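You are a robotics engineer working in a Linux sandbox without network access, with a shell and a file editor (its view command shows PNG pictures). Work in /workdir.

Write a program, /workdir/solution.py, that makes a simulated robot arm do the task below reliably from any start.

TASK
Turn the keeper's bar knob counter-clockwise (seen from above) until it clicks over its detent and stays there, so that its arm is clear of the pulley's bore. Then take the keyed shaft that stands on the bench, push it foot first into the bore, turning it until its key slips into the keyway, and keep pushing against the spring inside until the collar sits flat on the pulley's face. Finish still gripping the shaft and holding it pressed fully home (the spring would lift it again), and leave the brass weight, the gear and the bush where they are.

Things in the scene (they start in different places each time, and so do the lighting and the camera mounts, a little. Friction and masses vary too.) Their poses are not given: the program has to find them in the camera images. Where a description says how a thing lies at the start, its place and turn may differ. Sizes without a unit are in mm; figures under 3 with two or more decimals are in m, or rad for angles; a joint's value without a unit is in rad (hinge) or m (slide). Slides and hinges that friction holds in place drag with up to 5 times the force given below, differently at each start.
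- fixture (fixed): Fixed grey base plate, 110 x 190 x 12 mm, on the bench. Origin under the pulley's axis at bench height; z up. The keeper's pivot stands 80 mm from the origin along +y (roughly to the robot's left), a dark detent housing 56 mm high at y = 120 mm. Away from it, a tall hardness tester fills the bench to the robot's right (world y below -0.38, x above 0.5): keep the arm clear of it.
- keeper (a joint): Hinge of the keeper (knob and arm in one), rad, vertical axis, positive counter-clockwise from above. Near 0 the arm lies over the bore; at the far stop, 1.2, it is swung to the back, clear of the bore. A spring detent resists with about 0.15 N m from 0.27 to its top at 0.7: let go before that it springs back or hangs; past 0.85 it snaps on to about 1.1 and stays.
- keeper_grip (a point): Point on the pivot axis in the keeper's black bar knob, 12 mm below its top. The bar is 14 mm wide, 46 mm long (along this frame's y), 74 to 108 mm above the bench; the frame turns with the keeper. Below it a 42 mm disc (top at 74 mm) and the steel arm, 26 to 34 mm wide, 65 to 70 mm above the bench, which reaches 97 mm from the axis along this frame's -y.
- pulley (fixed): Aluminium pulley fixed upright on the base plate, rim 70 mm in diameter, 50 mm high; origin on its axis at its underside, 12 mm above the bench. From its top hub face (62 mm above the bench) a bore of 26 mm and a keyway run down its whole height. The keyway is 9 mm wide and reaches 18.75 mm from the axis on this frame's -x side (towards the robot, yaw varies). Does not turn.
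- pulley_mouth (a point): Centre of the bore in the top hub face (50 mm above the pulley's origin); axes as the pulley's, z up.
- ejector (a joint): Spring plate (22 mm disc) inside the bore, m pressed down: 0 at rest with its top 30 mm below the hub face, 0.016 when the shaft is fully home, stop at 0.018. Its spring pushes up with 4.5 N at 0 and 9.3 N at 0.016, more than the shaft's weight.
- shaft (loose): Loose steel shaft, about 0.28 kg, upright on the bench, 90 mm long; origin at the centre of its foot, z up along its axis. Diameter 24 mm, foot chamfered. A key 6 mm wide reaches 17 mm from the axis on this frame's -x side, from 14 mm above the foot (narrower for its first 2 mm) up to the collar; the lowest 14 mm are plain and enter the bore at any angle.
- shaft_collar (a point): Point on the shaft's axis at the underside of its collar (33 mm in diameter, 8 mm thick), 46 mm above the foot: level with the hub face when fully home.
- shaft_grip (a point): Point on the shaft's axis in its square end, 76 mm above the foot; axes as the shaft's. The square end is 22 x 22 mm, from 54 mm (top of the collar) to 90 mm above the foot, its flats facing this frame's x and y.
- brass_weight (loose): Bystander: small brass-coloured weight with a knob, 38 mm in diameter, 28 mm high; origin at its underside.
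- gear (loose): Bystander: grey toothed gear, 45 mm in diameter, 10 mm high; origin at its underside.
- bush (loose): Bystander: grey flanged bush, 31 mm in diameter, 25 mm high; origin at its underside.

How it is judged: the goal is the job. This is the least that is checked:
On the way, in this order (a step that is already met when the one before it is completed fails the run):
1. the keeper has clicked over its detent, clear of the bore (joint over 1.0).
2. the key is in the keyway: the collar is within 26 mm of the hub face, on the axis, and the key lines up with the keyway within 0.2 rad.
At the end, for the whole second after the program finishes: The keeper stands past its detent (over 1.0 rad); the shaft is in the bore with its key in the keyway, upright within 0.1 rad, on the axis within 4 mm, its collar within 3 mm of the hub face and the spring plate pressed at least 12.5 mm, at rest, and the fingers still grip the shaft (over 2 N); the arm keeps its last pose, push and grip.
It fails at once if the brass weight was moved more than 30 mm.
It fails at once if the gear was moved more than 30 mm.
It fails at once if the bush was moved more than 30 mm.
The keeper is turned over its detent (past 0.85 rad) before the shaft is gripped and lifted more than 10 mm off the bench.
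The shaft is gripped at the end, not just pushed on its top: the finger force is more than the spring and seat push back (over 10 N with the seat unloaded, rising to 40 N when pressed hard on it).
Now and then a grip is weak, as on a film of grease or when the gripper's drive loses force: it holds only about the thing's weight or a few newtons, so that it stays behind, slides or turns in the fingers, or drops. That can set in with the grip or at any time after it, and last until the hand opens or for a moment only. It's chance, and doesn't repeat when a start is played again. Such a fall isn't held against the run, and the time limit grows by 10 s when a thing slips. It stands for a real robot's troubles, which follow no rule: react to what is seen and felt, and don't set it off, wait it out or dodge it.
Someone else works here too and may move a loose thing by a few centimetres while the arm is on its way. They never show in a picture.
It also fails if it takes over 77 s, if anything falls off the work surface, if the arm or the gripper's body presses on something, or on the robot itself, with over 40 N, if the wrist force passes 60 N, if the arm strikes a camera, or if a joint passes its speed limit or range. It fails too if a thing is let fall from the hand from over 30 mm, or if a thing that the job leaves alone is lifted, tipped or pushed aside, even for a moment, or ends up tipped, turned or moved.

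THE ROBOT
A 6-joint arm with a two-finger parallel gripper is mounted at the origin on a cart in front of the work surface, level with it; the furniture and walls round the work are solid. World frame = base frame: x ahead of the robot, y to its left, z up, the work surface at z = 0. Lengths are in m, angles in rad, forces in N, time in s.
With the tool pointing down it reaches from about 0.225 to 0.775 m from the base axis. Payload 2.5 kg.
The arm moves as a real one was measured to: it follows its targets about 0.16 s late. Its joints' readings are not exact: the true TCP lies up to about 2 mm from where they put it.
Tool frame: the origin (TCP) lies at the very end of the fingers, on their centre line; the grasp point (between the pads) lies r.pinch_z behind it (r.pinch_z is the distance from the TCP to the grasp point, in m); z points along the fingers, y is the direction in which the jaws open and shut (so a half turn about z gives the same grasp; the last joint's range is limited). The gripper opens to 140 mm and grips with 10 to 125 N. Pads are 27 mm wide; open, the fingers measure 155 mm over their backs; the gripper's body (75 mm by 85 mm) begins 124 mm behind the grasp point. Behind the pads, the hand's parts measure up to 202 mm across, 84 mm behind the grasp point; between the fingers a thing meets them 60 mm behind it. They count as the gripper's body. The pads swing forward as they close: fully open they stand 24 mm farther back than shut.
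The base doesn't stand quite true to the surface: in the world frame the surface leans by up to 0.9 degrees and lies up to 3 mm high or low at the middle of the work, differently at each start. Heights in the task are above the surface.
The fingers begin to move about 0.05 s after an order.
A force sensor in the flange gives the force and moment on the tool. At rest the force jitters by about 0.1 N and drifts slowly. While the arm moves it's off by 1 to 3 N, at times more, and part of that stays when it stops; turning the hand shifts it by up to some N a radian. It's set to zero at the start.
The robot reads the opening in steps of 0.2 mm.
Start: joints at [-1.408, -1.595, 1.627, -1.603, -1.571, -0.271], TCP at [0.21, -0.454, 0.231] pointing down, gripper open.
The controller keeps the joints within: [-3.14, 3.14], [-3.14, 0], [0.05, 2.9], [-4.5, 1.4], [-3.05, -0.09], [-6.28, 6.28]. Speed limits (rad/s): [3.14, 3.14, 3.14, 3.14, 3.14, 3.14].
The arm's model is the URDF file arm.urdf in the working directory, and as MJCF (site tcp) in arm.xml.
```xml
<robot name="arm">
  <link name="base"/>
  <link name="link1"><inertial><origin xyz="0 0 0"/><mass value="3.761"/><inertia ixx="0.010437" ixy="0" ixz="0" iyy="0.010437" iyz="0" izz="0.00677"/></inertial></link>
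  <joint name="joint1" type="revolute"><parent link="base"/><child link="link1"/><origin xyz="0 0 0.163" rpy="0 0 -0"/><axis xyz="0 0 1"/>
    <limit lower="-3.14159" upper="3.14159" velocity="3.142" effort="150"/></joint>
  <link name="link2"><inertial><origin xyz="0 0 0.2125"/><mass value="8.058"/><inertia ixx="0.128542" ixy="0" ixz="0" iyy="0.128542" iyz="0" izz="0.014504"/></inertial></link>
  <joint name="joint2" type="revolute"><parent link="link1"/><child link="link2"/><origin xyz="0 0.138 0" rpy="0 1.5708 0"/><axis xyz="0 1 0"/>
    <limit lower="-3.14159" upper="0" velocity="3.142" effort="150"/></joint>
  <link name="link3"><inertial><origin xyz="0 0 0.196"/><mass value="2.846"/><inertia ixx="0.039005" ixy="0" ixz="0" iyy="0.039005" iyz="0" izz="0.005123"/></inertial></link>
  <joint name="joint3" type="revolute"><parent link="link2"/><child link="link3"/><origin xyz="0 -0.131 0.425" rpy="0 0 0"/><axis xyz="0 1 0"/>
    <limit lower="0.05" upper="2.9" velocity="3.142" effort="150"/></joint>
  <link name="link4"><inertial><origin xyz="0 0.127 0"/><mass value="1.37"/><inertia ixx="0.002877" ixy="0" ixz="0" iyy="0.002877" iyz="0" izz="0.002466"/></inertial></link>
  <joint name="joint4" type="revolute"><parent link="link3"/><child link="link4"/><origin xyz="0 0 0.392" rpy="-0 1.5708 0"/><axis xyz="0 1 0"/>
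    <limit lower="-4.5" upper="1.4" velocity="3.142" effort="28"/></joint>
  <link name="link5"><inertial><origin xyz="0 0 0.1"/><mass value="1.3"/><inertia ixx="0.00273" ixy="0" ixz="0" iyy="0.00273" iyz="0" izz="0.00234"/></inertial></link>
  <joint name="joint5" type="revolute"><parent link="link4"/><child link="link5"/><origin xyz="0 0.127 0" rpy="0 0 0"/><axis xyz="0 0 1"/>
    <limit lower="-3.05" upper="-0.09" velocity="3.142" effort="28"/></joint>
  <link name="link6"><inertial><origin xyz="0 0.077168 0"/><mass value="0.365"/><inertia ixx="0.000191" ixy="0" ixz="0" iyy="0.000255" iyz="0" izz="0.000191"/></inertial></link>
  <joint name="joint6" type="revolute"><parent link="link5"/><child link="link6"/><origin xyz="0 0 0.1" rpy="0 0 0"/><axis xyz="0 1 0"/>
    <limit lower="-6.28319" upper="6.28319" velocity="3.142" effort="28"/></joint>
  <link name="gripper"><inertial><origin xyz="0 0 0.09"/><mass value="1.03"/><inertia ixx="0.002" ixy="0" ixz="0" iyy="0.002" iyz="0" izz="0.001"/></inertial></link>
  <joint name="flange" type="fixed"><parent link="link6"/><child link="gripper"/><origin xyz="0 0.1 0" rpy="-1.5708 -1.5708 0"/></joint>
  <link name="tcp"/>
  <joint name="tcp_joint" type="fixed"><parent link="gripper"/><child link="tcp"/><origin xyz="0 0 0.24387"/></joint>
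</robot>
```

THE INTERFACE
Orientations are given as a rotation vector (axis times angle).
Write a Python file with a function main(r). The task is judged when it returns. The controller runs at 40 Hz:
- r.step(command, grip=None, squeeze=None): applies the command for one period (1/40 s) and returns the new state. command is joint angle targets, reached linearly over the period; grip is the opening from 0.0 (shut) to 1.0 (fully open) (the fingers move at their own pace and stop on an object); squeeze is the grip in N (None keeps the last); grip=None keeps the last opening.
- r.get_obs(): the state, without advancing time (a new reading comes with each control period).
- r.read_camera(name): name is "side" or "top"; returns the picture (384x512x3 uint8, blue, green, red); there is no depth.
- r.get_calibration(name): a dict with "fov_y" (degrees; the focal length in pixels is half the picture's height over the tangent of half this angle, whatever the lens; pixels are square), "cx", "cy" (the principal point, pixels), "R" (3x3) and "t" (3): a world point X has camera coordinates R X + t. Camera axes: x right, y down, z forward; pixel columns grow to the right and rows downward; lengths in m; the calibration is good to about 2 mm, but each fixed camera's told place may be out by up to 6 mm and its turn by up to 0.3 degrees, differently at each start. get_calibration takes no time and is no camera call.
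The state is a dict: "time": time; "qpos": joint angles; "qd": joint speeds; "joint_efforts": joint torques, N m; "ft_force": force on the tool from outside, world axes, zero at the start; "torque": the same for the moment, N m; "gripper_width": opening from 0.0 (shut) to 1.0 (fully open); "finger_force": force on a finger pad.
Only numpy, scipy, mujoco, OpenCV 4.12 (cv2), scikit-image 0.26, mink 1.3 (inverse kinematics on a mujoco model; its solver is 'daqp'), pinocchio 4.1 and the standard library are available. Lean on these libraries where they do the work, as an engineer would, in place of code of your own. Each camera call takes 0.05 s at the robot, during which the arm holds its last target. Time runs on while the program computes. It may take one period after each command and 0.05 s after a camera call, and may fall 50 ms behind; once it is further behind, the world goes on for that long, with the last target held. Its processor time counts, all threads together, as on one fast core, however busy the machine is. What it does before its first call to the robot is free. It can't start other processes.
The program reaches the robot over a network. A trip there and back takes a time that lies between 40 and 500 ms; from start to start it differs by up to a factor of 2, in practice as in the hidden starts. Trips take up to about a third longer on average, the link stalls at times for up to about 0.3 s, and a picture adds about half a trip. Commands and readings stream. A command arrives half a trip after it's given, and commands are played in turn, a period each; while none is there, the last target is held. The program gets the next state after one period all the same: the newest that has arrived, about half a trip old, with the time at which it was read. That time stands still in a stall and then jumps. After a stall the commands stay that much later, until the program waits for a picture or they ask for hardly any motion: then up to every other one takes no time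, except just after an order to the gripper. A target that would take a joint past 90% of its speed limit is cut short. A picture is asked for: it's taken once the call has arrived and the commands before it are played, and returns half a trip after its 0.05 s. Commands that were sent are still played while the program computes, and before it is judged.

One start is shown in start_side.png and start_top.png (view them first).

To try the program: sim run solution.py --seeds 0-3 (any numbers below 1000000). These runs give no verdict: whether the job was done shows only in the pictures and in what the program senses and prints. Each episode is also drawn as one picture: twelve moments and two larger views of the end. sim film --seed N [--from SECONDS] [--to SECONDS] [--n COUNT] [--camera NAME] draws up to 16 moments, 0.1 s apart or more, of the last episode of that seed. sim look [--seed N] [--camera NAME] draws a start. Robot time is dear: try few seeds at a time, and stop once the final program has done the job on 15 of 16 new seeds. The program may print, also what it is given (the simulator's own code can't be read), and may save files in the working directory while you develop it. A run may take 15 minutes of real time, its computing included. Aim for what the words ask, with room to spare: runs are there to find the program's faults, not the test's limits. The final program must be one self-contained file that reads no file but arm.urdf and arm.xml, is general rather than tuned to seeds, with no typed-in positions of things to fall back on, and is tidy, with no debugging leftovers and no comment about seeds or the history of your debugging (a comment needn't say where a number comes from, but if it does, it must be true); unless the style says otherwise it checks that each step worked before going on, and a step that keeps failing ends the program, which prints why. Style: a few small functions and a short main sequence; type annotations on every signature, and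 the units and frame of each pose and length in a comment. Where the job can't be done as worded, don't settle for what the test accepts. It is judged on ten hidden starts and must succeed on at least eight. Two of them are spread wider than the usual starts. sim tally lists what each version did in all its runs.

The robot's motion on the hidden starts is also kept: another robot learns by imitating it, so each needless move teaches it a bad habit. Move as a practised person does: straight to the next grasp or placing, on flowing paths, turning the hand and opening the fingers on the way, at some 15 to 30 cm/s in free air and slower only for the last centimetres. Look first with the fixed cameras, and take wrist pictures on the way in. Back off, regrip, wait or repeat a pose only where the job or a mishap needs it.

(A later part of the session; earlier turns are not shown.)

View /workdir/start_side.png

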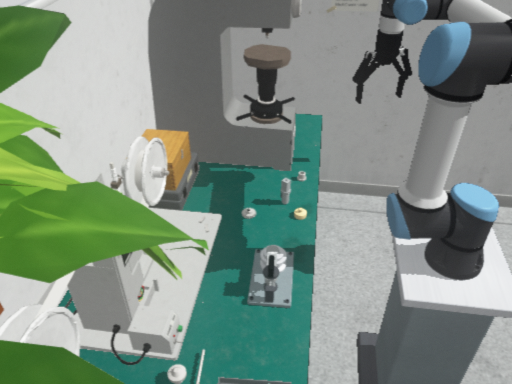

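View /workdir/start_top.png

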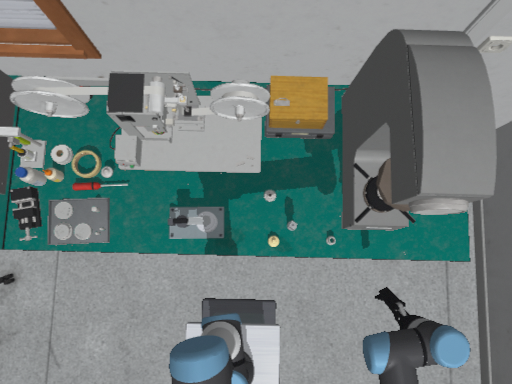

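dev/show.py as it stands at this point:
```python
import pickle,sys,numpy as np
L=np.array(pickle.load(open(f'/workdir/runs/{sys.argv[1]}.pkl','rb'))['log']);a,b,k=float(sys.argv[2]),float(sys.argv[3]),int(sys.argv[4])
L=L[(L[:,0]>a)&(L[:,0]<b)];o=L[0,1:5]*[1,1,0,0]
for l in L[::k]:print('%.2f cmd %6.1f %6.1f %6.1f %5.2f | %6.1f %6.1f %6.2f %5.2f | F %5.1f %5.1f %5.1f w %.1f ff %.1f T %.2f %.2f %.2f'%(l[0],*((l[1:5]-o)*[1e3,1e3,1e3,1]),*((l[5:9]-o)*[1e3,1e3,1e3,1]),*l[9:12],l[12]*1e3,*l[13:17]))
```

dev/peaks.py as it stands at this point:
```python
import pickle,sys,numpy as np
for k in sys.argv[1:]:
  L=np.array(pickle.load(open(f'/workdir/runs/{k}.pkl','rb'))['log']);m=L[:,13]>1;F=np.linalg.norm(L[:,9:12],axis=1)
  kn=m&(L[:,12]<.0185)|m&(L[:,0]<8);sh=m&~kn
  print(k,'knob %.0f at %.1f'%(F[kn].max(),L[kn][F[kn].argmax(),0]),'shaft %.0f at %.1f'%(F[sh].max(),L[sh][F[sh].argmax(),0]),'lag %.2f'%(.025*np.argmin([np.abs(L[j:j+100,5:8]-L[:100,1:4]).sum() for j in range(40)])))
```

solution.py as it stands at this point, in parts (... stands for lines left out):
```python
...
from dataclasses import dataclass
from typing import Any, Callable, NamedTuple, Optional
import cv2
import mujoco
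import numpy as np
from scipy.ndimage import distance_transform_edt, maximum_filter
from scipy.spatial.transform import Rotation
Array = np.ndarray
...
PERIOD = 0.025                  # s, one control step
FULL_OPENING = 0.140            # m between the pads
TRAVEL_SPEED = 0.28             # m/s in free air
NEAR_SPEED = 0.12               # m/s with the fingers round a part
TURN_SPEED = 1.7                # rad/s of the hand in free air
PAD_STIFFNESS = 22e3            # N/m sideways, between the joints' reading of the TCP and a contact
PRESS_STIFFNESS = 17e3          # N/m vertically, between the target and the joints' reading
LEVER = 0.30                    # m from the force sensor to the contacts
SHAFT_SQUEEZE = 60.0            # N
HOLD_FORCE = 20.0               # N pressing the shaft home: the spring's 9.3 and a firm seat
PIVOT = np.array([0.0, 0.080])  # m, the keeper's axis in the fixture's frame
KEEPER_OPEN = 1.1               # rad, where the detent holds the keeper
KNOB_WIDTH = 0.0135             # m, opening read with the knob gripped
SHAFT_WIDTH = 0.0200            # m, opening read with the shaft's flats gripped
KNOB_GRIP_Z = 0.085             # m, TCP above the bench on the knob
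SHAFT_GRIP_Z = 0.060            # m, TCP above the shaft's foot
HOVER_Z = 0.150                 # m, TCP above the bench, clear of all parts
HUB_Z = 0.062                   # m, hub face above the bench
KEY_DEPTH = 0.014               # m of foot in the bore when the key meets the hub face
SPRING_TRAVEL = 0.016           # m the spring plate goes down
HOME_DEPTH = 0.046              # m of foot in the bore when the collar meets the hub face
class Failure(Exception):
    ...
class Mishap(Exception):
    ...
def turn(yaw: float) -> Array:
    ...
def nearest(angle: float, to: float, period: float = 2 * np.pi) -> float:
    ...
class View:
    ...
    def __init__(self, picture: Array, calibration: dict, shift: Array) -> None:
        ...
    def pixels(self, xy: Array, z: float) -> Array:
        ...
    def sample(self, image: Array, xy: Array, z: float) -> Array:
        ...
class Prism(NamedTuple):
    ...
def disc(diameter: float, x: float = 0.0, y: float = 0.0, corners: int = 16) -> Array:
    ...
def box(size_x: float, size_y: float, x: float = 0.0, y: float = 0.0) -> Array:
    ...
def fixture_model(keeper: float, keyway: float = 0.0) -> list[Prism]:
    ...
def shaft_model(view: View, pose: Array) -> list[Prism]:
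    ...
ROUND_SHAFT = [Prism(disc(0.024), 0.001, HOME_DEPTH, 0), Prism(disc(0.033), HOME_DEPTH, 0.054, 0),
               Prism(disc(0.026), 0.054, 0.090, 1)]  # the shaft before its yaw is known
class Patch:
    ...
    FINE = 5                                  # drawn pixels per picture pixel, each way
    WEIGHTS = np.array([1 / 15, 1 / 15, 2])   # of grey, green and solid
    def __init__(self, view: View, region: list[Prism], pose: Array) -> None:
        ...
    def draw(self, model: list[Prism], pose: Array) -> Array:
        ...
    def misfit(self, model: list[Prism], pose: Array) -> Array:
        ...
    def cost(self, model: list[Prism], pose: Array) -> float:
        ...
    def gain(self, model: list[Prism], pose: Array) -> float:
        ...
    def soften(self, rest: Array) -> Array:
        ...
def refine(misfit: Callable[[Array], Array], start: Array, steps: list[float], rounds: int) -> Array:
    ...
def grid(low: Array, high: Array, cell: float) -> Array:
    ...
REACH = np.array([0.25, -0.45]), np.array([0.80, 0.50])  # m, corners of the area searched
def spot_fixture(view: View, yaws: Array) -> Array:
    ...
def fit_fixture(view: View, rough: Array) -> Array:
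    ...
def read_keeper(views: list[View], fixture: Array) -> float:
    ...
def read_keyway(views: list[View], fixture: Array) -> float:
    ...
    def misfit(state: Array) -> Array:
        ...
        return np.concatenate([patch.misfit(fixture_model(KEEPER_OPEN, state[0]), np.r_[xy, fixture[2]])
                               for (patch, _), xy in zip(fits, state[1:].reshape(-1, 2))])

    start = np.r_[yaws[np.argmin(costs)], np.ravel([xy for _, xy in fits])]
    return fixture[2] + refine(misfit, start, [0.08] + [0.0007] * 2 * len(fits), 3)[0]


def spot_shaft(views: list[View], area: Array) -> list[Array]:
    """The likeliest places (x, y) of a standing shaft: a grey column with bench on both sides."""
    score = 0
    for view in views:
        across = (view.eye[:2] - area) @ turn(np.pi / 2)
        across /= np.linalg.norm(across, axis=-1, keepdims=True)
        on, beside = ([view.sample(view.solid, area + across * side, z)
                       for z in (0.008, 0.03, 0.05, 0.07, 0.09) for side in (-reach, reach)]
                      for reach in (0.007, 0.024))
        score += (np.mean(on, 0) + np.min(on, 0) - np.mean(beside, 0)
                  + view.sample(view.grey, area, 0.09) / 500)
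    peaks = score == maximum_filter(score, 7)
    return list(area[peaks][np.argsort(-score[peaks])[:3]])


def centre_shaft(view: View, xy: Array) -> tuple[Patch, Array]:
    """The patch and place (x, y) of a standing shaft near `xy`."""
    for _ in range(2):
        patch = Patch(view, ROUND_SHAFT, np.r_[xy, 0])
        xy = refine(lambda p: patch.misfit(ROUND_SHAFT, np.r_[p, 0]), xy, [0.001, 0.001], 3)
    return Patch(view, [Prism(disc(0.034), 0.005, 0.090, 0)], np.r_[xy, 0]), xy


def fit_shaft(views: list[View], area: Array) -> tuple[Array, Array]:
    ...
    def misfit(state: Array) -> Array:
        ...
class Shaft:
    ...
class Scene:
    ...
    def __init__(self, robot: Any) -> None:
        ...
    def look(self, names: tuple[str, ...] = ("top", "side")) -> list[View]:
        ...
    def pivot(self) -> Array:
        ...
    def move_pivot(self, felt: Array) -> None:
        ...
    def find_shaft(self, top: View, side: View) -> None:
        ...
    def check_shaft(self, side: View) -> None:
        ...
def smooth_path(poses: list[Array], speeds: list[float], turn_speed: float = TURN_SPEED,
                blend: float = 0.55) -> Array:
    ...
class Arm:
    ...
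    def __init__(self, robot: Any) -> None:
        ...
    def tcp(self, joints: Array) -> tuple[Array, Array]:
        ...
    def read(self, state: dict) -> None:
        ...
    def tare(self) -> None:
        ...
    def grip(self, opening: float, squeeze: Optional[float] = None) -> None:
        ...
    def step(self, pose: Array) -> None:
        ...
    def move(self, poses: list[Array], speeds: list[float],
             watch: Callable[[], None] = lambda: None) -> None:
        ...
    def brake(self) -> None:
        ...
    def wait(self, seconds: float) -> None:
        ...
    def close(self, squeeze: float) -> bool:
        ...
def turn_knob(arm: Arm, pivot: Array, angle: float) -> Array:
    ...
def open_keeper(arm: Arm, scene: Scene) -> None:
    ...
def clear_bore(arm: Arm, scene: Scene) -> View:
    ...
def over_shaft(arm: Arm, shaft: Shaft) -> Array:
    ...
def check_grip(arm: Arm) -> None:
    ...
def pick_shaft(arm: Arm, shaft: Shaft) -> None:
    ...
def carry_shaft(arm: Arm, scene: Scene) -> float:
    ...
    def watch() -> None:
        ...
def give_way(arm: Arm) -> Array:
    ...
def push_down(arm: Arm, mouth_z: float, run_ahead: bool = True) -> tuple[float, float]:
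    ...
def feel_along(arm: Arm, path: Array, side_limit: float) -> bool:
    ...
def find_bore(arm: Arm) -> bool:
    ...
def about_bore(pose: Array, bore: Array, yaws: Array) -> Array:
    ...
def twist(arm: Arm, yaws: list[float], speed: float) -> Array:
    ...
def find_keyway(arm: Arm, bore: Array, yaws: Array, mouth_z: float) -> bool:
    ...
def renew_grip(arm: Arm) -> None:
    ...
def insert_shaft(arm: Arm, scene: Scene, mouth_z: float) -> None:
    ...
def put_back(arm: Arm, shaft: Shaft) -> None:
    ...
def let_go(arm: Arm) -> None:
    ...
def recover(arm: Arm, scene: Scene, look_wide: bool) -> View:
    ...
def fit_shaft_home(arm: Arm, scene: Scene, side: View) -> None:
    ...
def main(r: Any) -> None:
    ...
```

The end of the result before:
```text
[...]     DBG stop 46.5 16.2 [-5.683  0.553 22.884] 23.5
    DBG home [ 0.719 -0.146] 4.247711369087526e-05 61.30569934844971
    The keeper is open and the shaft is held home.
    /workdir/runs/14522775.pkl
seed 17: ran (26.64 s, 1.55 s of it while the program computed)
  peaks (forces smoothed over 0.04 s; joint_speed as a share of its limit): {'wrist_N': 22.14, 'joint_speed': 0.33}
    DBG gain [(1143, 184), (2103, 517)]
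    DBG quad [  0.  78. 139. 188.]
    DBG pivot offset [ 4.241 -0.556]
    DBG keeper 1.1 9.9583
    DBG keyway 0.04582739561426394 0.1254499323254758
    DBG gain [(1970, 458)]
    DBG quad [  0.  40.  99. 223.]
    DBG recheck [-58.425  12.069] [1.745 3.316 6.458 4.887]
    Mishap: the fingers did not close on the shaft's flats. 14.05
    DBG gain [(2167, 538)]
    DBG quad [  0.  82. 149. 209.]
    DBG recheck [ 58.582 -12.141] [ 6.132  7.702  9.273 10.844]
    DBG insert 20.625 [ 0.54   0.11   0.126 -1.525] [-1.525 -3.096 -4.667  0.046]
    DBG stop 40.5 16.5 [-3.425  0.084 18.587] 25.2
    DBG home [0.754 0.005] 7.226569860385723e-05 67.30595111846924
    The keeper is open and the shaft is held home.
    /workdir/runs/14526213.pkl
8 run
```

```bash
cd /workdir; python - <<'E'
import pickle,cv2,numpy as np
O=[]
for k in ('14522775','14526213'):
  P=[p for p in pickle.load(open(f'runs/{k}.pkl','rb'))['pics'] if p[0]=='side']
  O.append(np.hstack([cv2.resize(p[1][115:225,235:335],None,fx=6,fy=6,interpolation=cv2.INTER_CUBIC) for p in P]))
cv2.imwrite('/tmp/a.png',np.vstack(O))
E
python dev/show.py 14526213 16.5 26 8
```

View /tmp/a.png

```text
16.52 cmd    0.0    0.0  148.4 -1.41 |   -3.2    0.7 150.00 -1.40 | F   0.1  -0.0  -0.4 w 58.0 ff 0.0 T 0.00 0.03 -0.01
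16.71 cmd   20.8   -4.3  137.7 -1.53 |   -2.1    0.4 149.46 -1.40 | F  -0.1   0.0  -0.1 w 58.0 ff 0.0 T 0.01 0.09 -0.00
16.92 cmd   47.1   -9.8  120.6 -1.68 |   10.1   -2.2 143.45 -1.47 | F  -0.3   0.0   0.3 w 58.0 ff 0.0 T 0.01 0.13 -0.04
17.10 cmd   55.3  -11.5   98.6 -1.72 |   33.2   -7.1 130.74 -1.60 | F   0.1  -0.1  -0.3 w 58.0 ff 0.0 T -0.03 -0.01 -0.01
17.32 cmd   55.4  -11.5   75.2 -1.72 |   51.8  -10.8 109.49 -1.70 | F   0.2  -0.1  -0.3 w 58.0 ff 0.0 T -0.02 -0.02 -0.02
17.52 cmd   55.4  -11.5   61.6 -1.72 |   55.2  -11.5  85.80 -1.72 | F  -0.0   0.0   0.2 w 58.0 ff 0.0 T 0.01 0.06 -0.02
17.72 cmd   55.4  -11.5   60.1 -1.72 |   55.3  -11.4  67.93 -1.72 | F  -0.1  -0.0  -0.2 w 58.0 ff 0.0 T 0.00 0.09 -0.04
17.93 cmd   55.4  -11.5   60.1 -1.72 |   55.3  -11.4  60.87 -1.72 | F  -0.0  -0.0   0.0 w 53.9 ff 0.0 T 0.01 0.07 -0.03
18.12 cmd   55.4  -11.5   60.1 -1.72 |   55.7  -11.7  60.46 -1.72 | F  -0.7   0.4   4.1 w 19.7 ff 60.6 T 0.18 0.14 -0.03
18.31 cmd   55.4  -11.5   62.2 -1.72 |   55.6  -11.7  60.43 -1.72 | F  -0.4  -0.1   0.7 w 19.7 ff 60.8 T 0.12 0.43 -0.04
18.51 cmd   55.4  -11.5   80.8 -1.72 |   55.3  -11.4  60.54 -1.72 | F   0.2  -0.0  -1.6 w 21.4 ff 14.5 T -0.03 0.02 -0.02
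18.72 cmd   57.5   -6.3  109.6 -1.72 |   55.1  -11.3  70.48 -1.72 | F  -0.1   0.1  -0.9 w 19.3 ff 65.3 T 0.01 0.06 -0.01
18.92 cmd   71.2   27.7  125.7 -1.69 |   56.1   -9.8  95.90 -1.72 | F  -0.1  -0.2   0.3 w 19.3 ff 65.3 T -0.15 0.11 -0.03
19.12 cmd   91.6   78.5  133.8 -1.66 |   64.2    9.6 118.22 -1.71 | F  -0.0  -0.1  -0.3 w 19.3 ff 65.3 T -0.20 0.14 0.00
19.32 cmd  112.4  130.0  141.7 -1.62 |   82.1   53.7 129.41 -1.68 | F   0.1   0.2   0.2 w 19.3 ff 65.3 T -0.02 0.02 -0.00
19.52 cmd  133.1  181.4  149.5 -1.59 |  102.6  104.4 137.64 -1.64 | F   0.0   0.1  -0.4 w 19.3 ff 65.3 T 0.02 0.05 0.02
19.72 cmd  153.5  232.0  157.0 -1.55 |  123.3  155.7 145.54 -1.60 | F   0.0   0.0  -0.2 w 19.3 ff 65.3 T 0.02 0.03 0.01
19.93 cmd  166.5  264.4  156.1 -1.53 |  144.6  208.6 153.62 -1.57 | F   0.0   0.1  -0.2 w 19.3 ff 65.3 T 0.09 0.02 -0.01
20.12 cmd  168.3  268.9  142.2 -1.52 |  161.0  250.1 157.25 -1.54 | F   0.1   0.2   0.3 w 19.3 ff 65.3 T 0.23 -0.06 -0.01
20.32 cmd  168.3  268.9  129.3 -1.52 |  167.3  266.7 148.73 -1.53 | F  -0.1  -0.2  -0.3 w 19.3 ff 65.3 T 0.10 0.02 0.00
20.52 cmd  168.3  268.9  125.9 -1.52 |  168.0  268.8 134.81 -1.53 | F  -0.0  -0.1  -0.5 w 19.3 ff 65.3 T 0.02 0.04 -0.01
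20.72 cmd  168.3  268.9  124.1 -1.52 |  168.1  268.9 127.24 -1.52 | F   0.0  -0.1  -0.1 w 19.3 ff 65.3 T -0.01 0.05 -0.02
20.91 cmd  168.3  268.9  123.0 -1.52 |  168.2  268.9 125.40 -1.52 | F   0.1  -0.1   0.6 w 19.3 ff 65.3 T 0.00 0.04 -0.02
21.12 cmd  168.3  268.9  121.9 -1.52 |  168.1  268.9 123.19 -1.52 | F  -0.0  -0.0   0.0 w 19.3 ff 65.3 T 0.03 0.07 -0.01
21.32 cmd  168.3  268.9  120.7 -1.52 |  168.1  268.9 122.27 -1.52 | F  -0.0  -0.0   0.2 w 19.3 ff 65.3 T 0.02 0.07 -0.01
21.52 cmd  168.3  268.9  119.5 -1.52 |  168.1  268.9 120.93 -1.52 | F  -0.0  -0.0   0.1 w 19.3 ff 65.3 T 0.01 0.06 -0.00
21.71 cmd  168.3  268.9  118.1 -1.52 |  168.1  268.9 119.86 -1.52 | F   0.0  -0.0   0.0 w 19.3 ff 65.3 T 0.01 0.05 -0.02
21.92 cmd  168.3  268.9  114.5 -1.52 |  168.1  268.9 118.62 -1.52 | F  -0.0  -0.0   0.2 w 19.3 ff 65.3 T 0.01 0.07 -0.02
22.11 cmd  168.3  268.9  110.9 -1.52 |  168.1  268.9 116.05 -1.52 | F   0.0  -0.0   0.3 w 19.3 ff 65.3 T 0.02 0.05 -0.00
22.31 cmd  168.3  268.9  109.5 -1.52 |  168.1  268.9 112.52 -1.52 | F   0.1  -0.1   0.2 w 19.3 ff 65.3 T 0.01 0.03 -0.02
22.52 cmd  168.3  268.9  108.5 -1.52 |  168.1  268.9 109.77 -1.52 | F  -0.0  -0.1   0.5 w 19.3 ff 65.3 T 0.00 0.06 -0.02
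22.73 cmd  168.3  268.9  107.3 -1.52 |  168.1  268.9 108.85 -1.52 | F  -0.0  -0.0   0.4 w 19.3 ff 65.3 T 0.01 0.06 -0.03
22.92 cmd  168.3  268.9  106.1 -1.52 |  168.1  268.9 107.57 -1.52 | F  -0.0  -0.0   0.5 w 19.3 ff 65.3 T 0.02 0.07 -0.00
23.10 cmd  168.3  268.9  104.9 -1.52 |  168.1  268.9 106.57 -1.52 | F  -0.0  -0.0   0.6 w 19.3 ff 65.3 T 0.00 0.07 -0.01
23.32 cmd  168.3  268.9  103.8 -1.52 |  168.1  268.9 105.35 -1.52 | F  -0.0  -0.1   0.3 w 19.3 ff 65.3 T -0.00 0.06 -0.02
23.50 cmd  168.3  268.9  100.3 -1.52 |  168.1  268.9 104.46 -1.52 | F  -0.0  -0.0   0.4 w 19.3 ff 65.3 T 0.01 0.07 -0.02
23.73 cmd  168.3  268.9   94.3 -1.52 |  168.2  268.9 102.83 -1.52 | F  -0.0   0.0   0.2 w 19.3 ff 65.3 T 0.03 0.06 -0.02
23.92 cmd  168.3  268.9   88.3 -1.52 |  168.2  268.9  98.16 -1.52 | F  -0.5  -0.1   2.6 w 19.3 ff 65.9 T -0.00 0.36 -0.01
24.12 cmd  168.3  268.9   83.2 -1.52 |  168.4  268.9  92.64 -1.52 | F  -1.3   0.1   6.1 w 19.3 ff 66.0 T 0.05 0.46 -0.03
24.32 cmd  168.3  268.9   82.6 -1.52 |  168.5  269.0  86.58 -1.52 | F  -1.6   0.3   7.7 w 19.3 ff 66.2 T 0.11 0.55 0.00
24.50 cmd  168.3  268.9   82.2 -1.52 |  168.5  269.0  83.66 -1.52 | F  -1.8   0.4   8.3 w 19.3 ff 66.3 T 0.13 0.61 -0.02
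24.72 cmd  168.3  268.9   81.2 -1.52 |  168.5  269.0  82.93 -1.52 | F  -2.0   0.4   9.2 w 19.3 ff 66.3 T 0.12 0.66 -0.02
24.91 cmd  168.3  268.9   81.2 -1.52 |  168.8  269.0  82.42 -1.52 | F  -3.0   0.2  15.1 w 19.3 ff 67.0 T 0.09 1.04 -0.03
25.12 cmd  168.3  268.9   81.2 -1.52 |  169.1  268.9  82.37 -1.52 | F  -4.0   0.1  19.6 w 19.3 ff 67.4 T 0.04 1.21 -0.03
```

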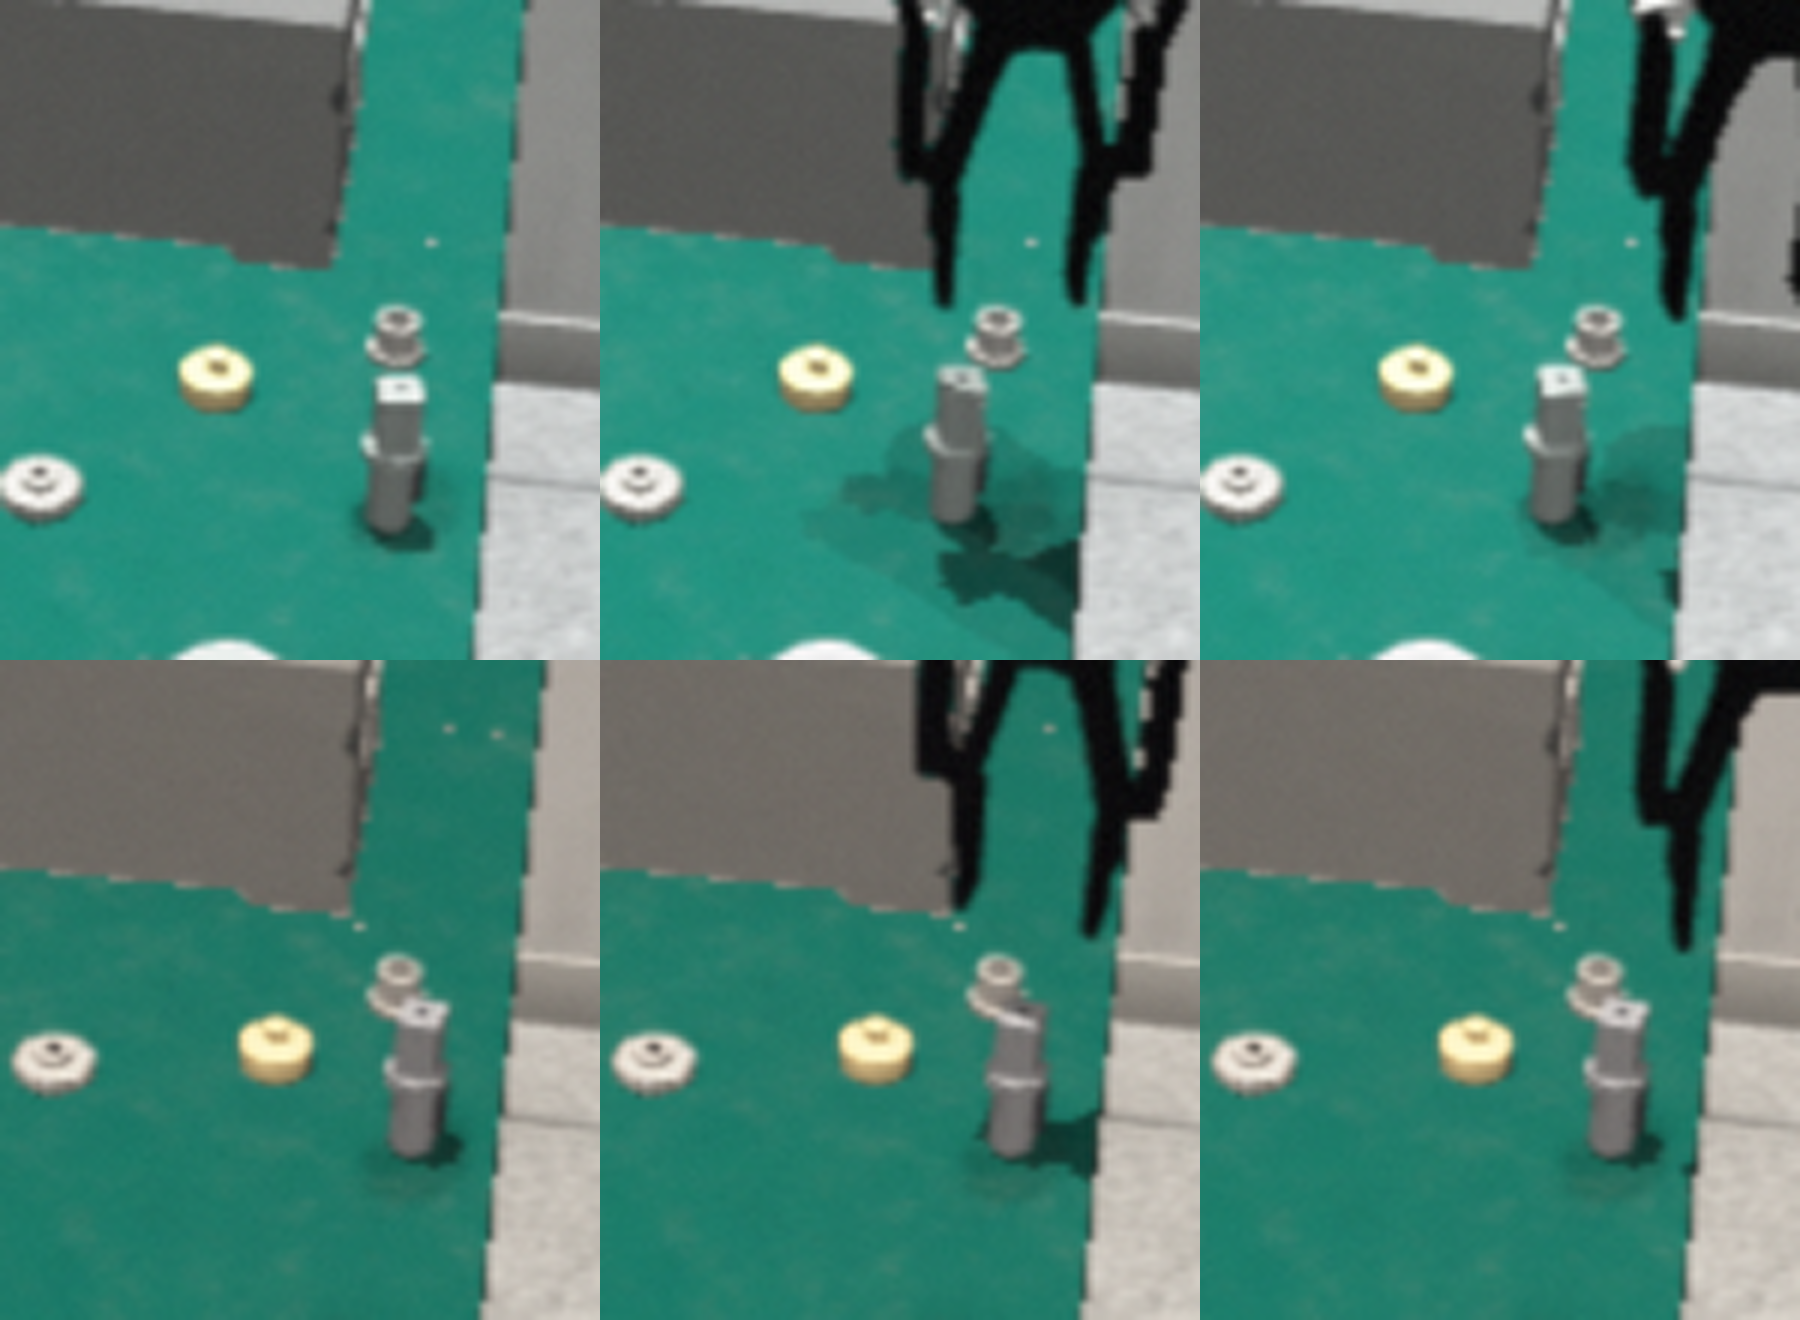

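```bash
cd /workdir; python - <<'E'
s=open('solution.py').read()
a=s.index("def spot_shaft");b=s.index("def centre_shaft")
s=s[:a]+'''def spot_shaft(views: list[View], area: Array) -> list[Array]:
    """The likeliest places (x, y) of a standing shaft: a grey column with bench on both sides."""
    score = 0
    for view in views:
        across = (view.eye[:2] - area) @ turn(np.pi / 2)
        across /= np.linalg.norm(across, axis=-1, keepdims=True)
        solid = np.array([[view.sample(view.solid, area + across * side, z)
                           for z in (0.008, 0.02, 0.035, 0.05, 0.07, 0.09)]
                          for side in (-0.007, 0.007, -0.024, 0.024)])
        on, beside = solid[:2], solid[2:, :4]
        score += (on.mean((0, 1)) + on.min((0, 1)) - beside.mean((0, 1)) - beside.mean(1).max(0)
                  + view.sample(view.grey, area, 0.09) / 500) / len(views)
    peaks = (score == maximum_filter(score, 7)) & (score > score.max() - 0.5)
    print("DBG spots", np.sort(score[score == maximum_filter(score, 7)])[::-1][:4].round(2))
    return list(area[peaks][np.argsort(-score[peaks])[:3]])


'''+s[b:]
open('solution.py','w').write(s)
E
cat > dev/t6.py <<'E'
import sys,glob,pickle,io,contextlib;sys.path.insert(0,'/workdir')
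import solution as S,numpy as np
np.set_printoptions(precision=2,suppress=True,linewidth=200)
class R:
    def __init__(s,P):s.P=list(P);s.c={p[0]:p[2] for p in P}
    def read_camera(s,n):return s.P.pop(0)[1]
    def get_calibration(s,n):return s.c[n]
seen=set()
for f in sorted(glob.glob('/workdir/runs/*')):
    d=pickle.load(open(f,'rb'));L=np.array(d['log']);key=d['pics'][0][2]['cx']
    if key in seen or len(d['pics'])<4:continue
    seen.add(key);o=io.StringIO()
    with contextlib.redirect_stdout(o):
        sc=S.Scene(R(d['pics']));y0=sc.shaft.yaws[0];sc.check_shaft(sc.look()[1])
    ff=L[:,13];i=np.flatnonzero(ff>45)
    print(f[-12:-4],'ffmin %.0f'%ff[i[0]:].min(),'%.2f'%(y0%6.283),' | '.join(l[4:] for l in o.getvalue().splitlines() if l[4:9] in('spots','quad ','reche')))
E
export OMP_NUM_THREADS=1 OPENBLAS_NUM_THREADS=1; python dev/t6.py
```

```text
Traceback (most recent call last):
  File "/workdir/dev/t6.py", line 14, in <module>
    sc=S.Scene(R(d['pics']));y0=sc.shaft.yaws[0];sc.check_shaft(sc.look()[1])
  File "/workdir/solution.py", line 382, in __init__
    self.find_shaft(top, side)
    ~~~~~~~~~~~~~~~^^^^^^^^^^^
  File "/workdir/solution.py", line 404, in find_shaft
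    (from_top, from_side), yaws = fit_shaft([top, side], grid(*REACH, 0.004))
                                  ~~~~~~~~~^^^^^^^^^^^^^^^^^^^^^^^^^^^^^^^^^^
  File "/workdir/solution.py", line 332, in fit_shaft
    raise Mishap("no standing shaft is in view")
solution.Mishap: no standing shaft is in view
```

```bash
cd /workdir; export OMP_NUM_THREADS=1 OPENBLAS_NUM_THREADS=1; python - <<'E'
s=open('solution.py').read()
a=s.index("        on, beside = solid[:2]");b=s.index('    print("DBG spots"')
s=s[:a]+'''        on, beside = solid[:2], solid[2:, :3]
        fit = (on.mean((0, 1)) + on.min((0, 1)) - beside.mean((0, 1)) - beside.mean(1).max(0)
               + view.sample(view.grey, area, 0.09) / 500)
        score += fit if view is views[0] else maximum_filter(fit, (3, 7))  # the cameras differ a little
    peaks = (score == maximum_filter(score, 7)) & (score > score.max() - 0.5)
'''+s[b:]
open('solution.py','w').write(s)
E
python dev/t6.py
```

```text
14122081 ffmin 50 5.60 spots [4.79 3.71 3.06 2.72] | quad [ 0. 10. 25. 55.] | spots [2.42 0.68 0.66 0.65] | quad [ 0.  1. 35. 76.] | recheck [16.27 -8.9 ] [0.75 2.32 5.46 3.89]
```

```bash
cd /workdir; export OMP_NUM_THREADS=1 OPENBLAS_NUM_THREADS=1; sed -i "s/\[2\]\['cx'\]/[2]['t'][0]/" dev/t6.py; python dev/t6.py
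```

```text
14122081 ffmin 50 5.60 spots [4.79 3.71 3.06 2.72] | quad [ 0. 10. 25. 55.] | spots [2.42 0.68 0.66 0.65] | quad [ 0.  1. 35. 76.] | recheck [16.27 -8.9 ] [0.75 2.32 5.46 3.89]
14125971 ffmin 50 3.44 spots [4.73 3.72 2.99 2.43] | quad [  0.  53. 117. 154.] | spots [2.41 0.73 0.72 0.7 ] | quad [  0.  28.  66. 133.] | recheck [0.04 0.26] [3.41 8.13 6.56 4.99]
14126290 ffmin 48 3.23 spots [4.68 3.59 3.37 3.1 ] | quad [  0.  52. 108. 172.] | spots [2.34 0.94 0.94 0.9 ] | quad [  0.  50. 111. 169.] | recheck [-0.07 -0.17] [3.23 7.95 6.38 4.8 ]
14277006 ffmin 48 1.99 spots [4.79 3.41 3.19 3.02] | quad [  0.  94.  97. 103.] | spots [2.19 0.79 0.67 0.47] | quad [ 0. 31. 39. 99.] | recheck [-12.42  20.42] [1.93 6.64 3.5  5.07]
14277502 ffmin 52 0.74 spots [4.76 3.61 2.99 2.97] | quad [  0.  38.  92. 140.] | spots [2.16 0.81 0.03 0.02] | quad [  0.   1.  83. 107.] | recheck [-0.29  0.  ] [2.16 6.87 5.3  3.73]
14278648 ffmin 61 4.74 spots [4.76 3.51 2.94 2.63] | quad [  0.  10. 130. 138.] | spots [2.43 0.68 0.68 0.56] | quad [  0.   8. 125. 128.] | recheck [0.02 0.14] [4.75 7.89 9.46 6.32]
14301708 ffmin 60 2.82 spots [4.71 3.51 2.94 2.49] | quad [  0.  45. 121. 176.] | spots [2.13 0.86 0.66 0.59] | quad [  0.  30. 112. 147.] | recheck [ 0.12 -0.91] [2.92 7.64 4.5  6.07]
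14305840 ffmin 50 5.65 spots [4.73 3.62 3.26 2.45] | quad [  0.  30.  72. 137.] | spots [2.4  1.84 1.62 0.74] | quad [  0.  21.  58. 126.] | recheck [-18.68 -10.81] [ 5.64  7.21  8.78 10.35]
14305899 ffmin 59 3.53 spots [4.8  3.24 3.04 2.95] | quad [  0.  79. 149. 203.] | spots [2.37 0.41 0.3  0.16] | quad [  0.  87. 157. 214.] | recheck [ 0.14 -1.82] [3.47 8.19 6.62 5.04]
14307844 ffmin 51 5.61 spots [4.9  3.65 3.11 3.07] | quad [  0.  61. 101. 122.] | spots [2.25 0.98 0.95 0.93] | quad [ 0. 64. 82. 93.] | recheck [ 8.88 12.85] [ 5.7   7.27  8.84 10.42]
14487615 ffmin 50 1.89 spots [4.85 3.47 3.01 2.95] | quad [  0. 111. 129. 143.] | spots [2.27 1.35 0.82 0.82] | quad [  0. 108. 128. 144.] | recheck [ 0.23 -1.89] [1.84 4.99 6.56 3.42]
14488971 ffmin 51 0.84 spots [4.84 3.69 3.41 2.79] | quad [  0.  28. 117. 144.] | spots [2.38 1.99 1.99 0.63] | quad [  0.  39. 113. 147.] | recheck [-17.45 -27.43] [0.84 2.41 5.56 3.99]
14489333 ffmin 46 3.52 spots [4.75 3.65 3.47 3.24] | quad [  0.  75. 139. 214.] | spots [2.39 0.81 0.74 0.65] | quad [  0.  78. 147. 227.] | recheck [-0.02  0.28] [3.51 8.22 6.65 5.08]
14490860 ffmin 52 3.81 spots [4.73 3.69 3.36 2.88] | quad [  0.  36.  62. 139.] | spots [2.24 0.96 0.94 0.86] | quad [  0.  33.  61. 140.] | recheck [ 0.1  -2.11] [3.84 8.56 6.99 5.42]
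14511620 ffmin 50 2.66 spots [4.76 3.84 3.22 3.16] | quad [  0.  19.  95. 143.] | spots [2.18 1.91 1.46 1.35] | quad [ 0. 17. 73. 89.] | recheck [ 0.6  -1.92] [2.7  7.41 5.84 4.27]
14517528 ffmin 60 6.16 spots [4.77 3.9  2.96 2.51] | quad [  0.  69. 158. 184.] | spots [2.42 0.91 0.91 0.89] | quad [  0.  71. 158. 188.] | recheck [ 0.03 -0.09] [-0.09  1.48  3.05  4.62]
14522775 ffmin 59 0.19 spots [4.87 3.65 3.   2.95] | quad [  0.  42. 135. 142.] | spots [2.3  1.21 0.92 0.92] | quad [  0.  53. 136. 153.] | recheck [19.89 -5.92] [0.26 1.83 3.4  4.97]
14526213 ffmin 14 6.09 spots [4.76 3.38 2.93 2.9 ] | quad [  0.  75. 140. 194.] | spots [2.38 1.15 0.92 0.92] | quad [  0.  78. 132. 196.] | recheck [ 0.26 -0.99] [ 6.13  7.7   9.27 10.84]
```

```bash
cd /workdir; cat > dev/t7.py <<'E'
import sys,glob,pickle,io,contextlib,cv2;sys.path.insert(0,'/workdir')
import solution as S,numpy as np
exec(open('/workdir/dev/t6.py').read().split('seen=set()')[0].split('\n',3)[3])
O=[]
for k in ('14490860','14487615','14305899','14511620'):
    d=pickle.load(open(f'/workdir/runs/{k}.pkl','rb'));sc=S.Scene(R(d['pics']));row=[]
    for j in (1,3):
        v=S.View(d['pics'][j][1],d['pics'][j][2],sc.shifts['side'])
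        (xy,),y=S.fit_shaft([v],S.grid(sc.shaft.side_xy-.02,sc.shaft.side_xy+.02,.004));P,_=S.centre_shaft(v,xy);p=np.r_[xy,y[0]]
        r=np.zeros(P.used.shape+(3,));r[P.used]=P.misfit(S.shaft_model(v,p),p).reshape(-1,3)
        c=P.corner;im=d['pics'][j][1][c[1]:c[1]+P.size[1],c[0]:c[0]+P.size[0]]
        t=np.hstack([im]+[np.dstack([128+60*r[...,i]]*3) for i in range(3)]);o=np.zeros((40,90,3));o[:t.shape[0],:t.shape[1]]=t[:40,:90];row.append(o)
    O.append(np.hstack(row))
cv2.imwrite('/tmp/a.png',cv2.resize(np.vstack(O).clip(0,255).astype('u1'),None,fx=9,fy=9,interpolation=0))
E
python dev/t7.py >/dev/null
```

View /tmp/a.png

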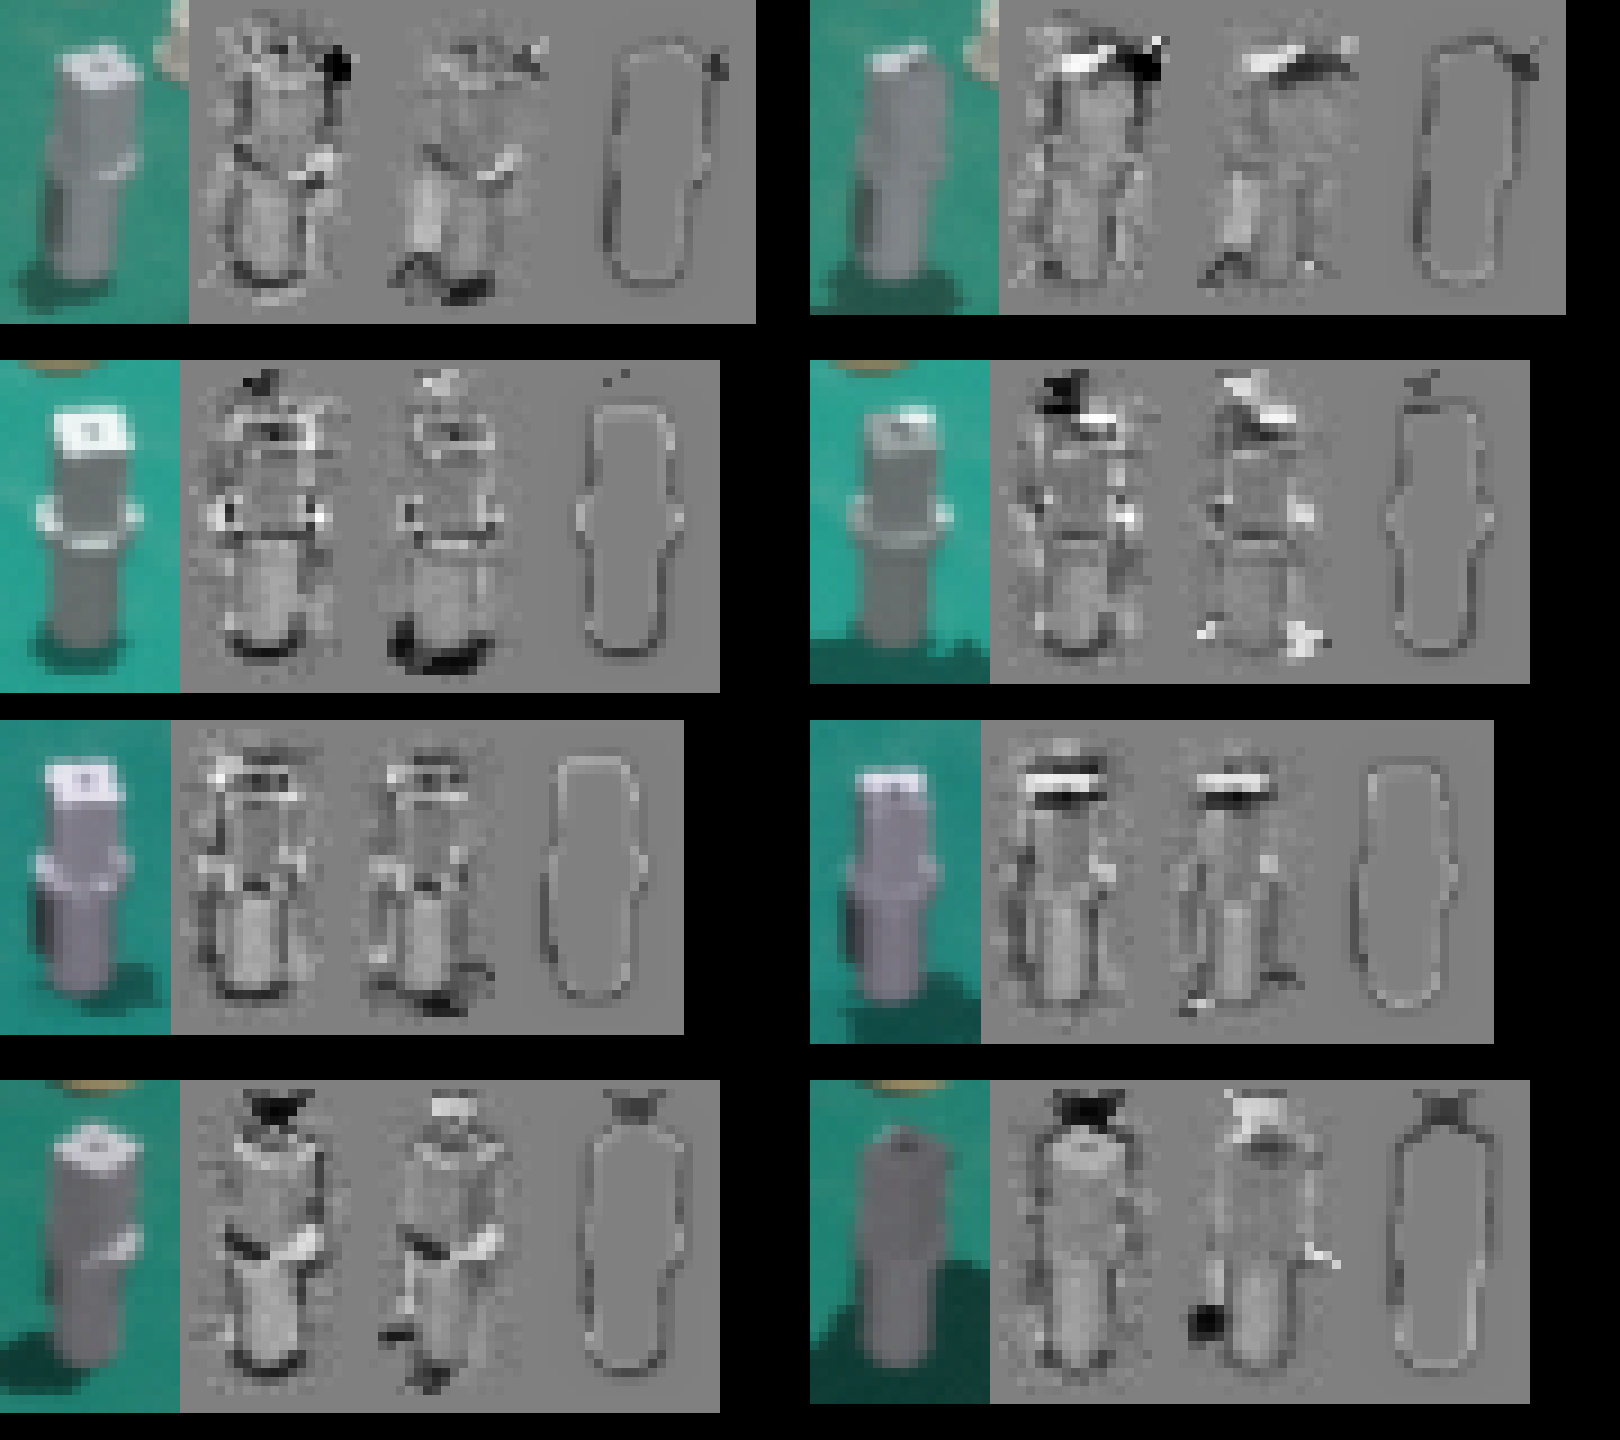

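```bash
cd /workdir; python - <<'E'
import pickle,numpy as np
for k,t,xy in [('14275922',8.9,(.482,-.15)),('14277006',2.9,(.571,-.141)),('14307844',10.5,(.439,-.306)),('14305840',8.4,(.505,-.205)),('14488971',2.7,None),('14522775',2.4,None)]:
  L=np.array(pickle.load(open(f'runs/{k}.pkl','rb'))['log']);i=np.searchsorted(L[:,0],t)
  if xy is None:
    j=np.flatnonzero(L[:,13]>45)[0];xy=L[j,5:7]
  print(k,t,L[i,5:8].round(3),'xy %.3f'%np.linalg.norm(L[i,5:7]-xy),'3d %.3f'%np.linalg.norm(L[i,5:8]-np.r_[xy,0]),'closest early %.3f'%np.linalg.norm(L[L[:,0]<4][:,5:8]-np.r_[xy,0],axis=1).min())
E
```

```text
14275922 8.9 [ 0.518 -0.028  0.143] xy 0.127 3d 0.191 closest early 0.197
14277006 2.9 [ 0.347 -0.106  0.187] xy 0.227 3d 0.294 closest early 0.286
14307844 10.5 [ 0.457 -0.19   0.149] xy 0.117 3d 0.189 closest early 0.257
14305840 8.4 [ 0.533 -0.092  0.143] xy 0.116 3d 0.184 closest early 0.202
14488971 2.7 [ 0.348 -0.214  0.2  ] xy 0.150 3d 0.250 closest early 0.189
14522775 2.4 [ 0.303 -0.272  0.206] xy 0.191 3d 0.281 closest early 0.199
```

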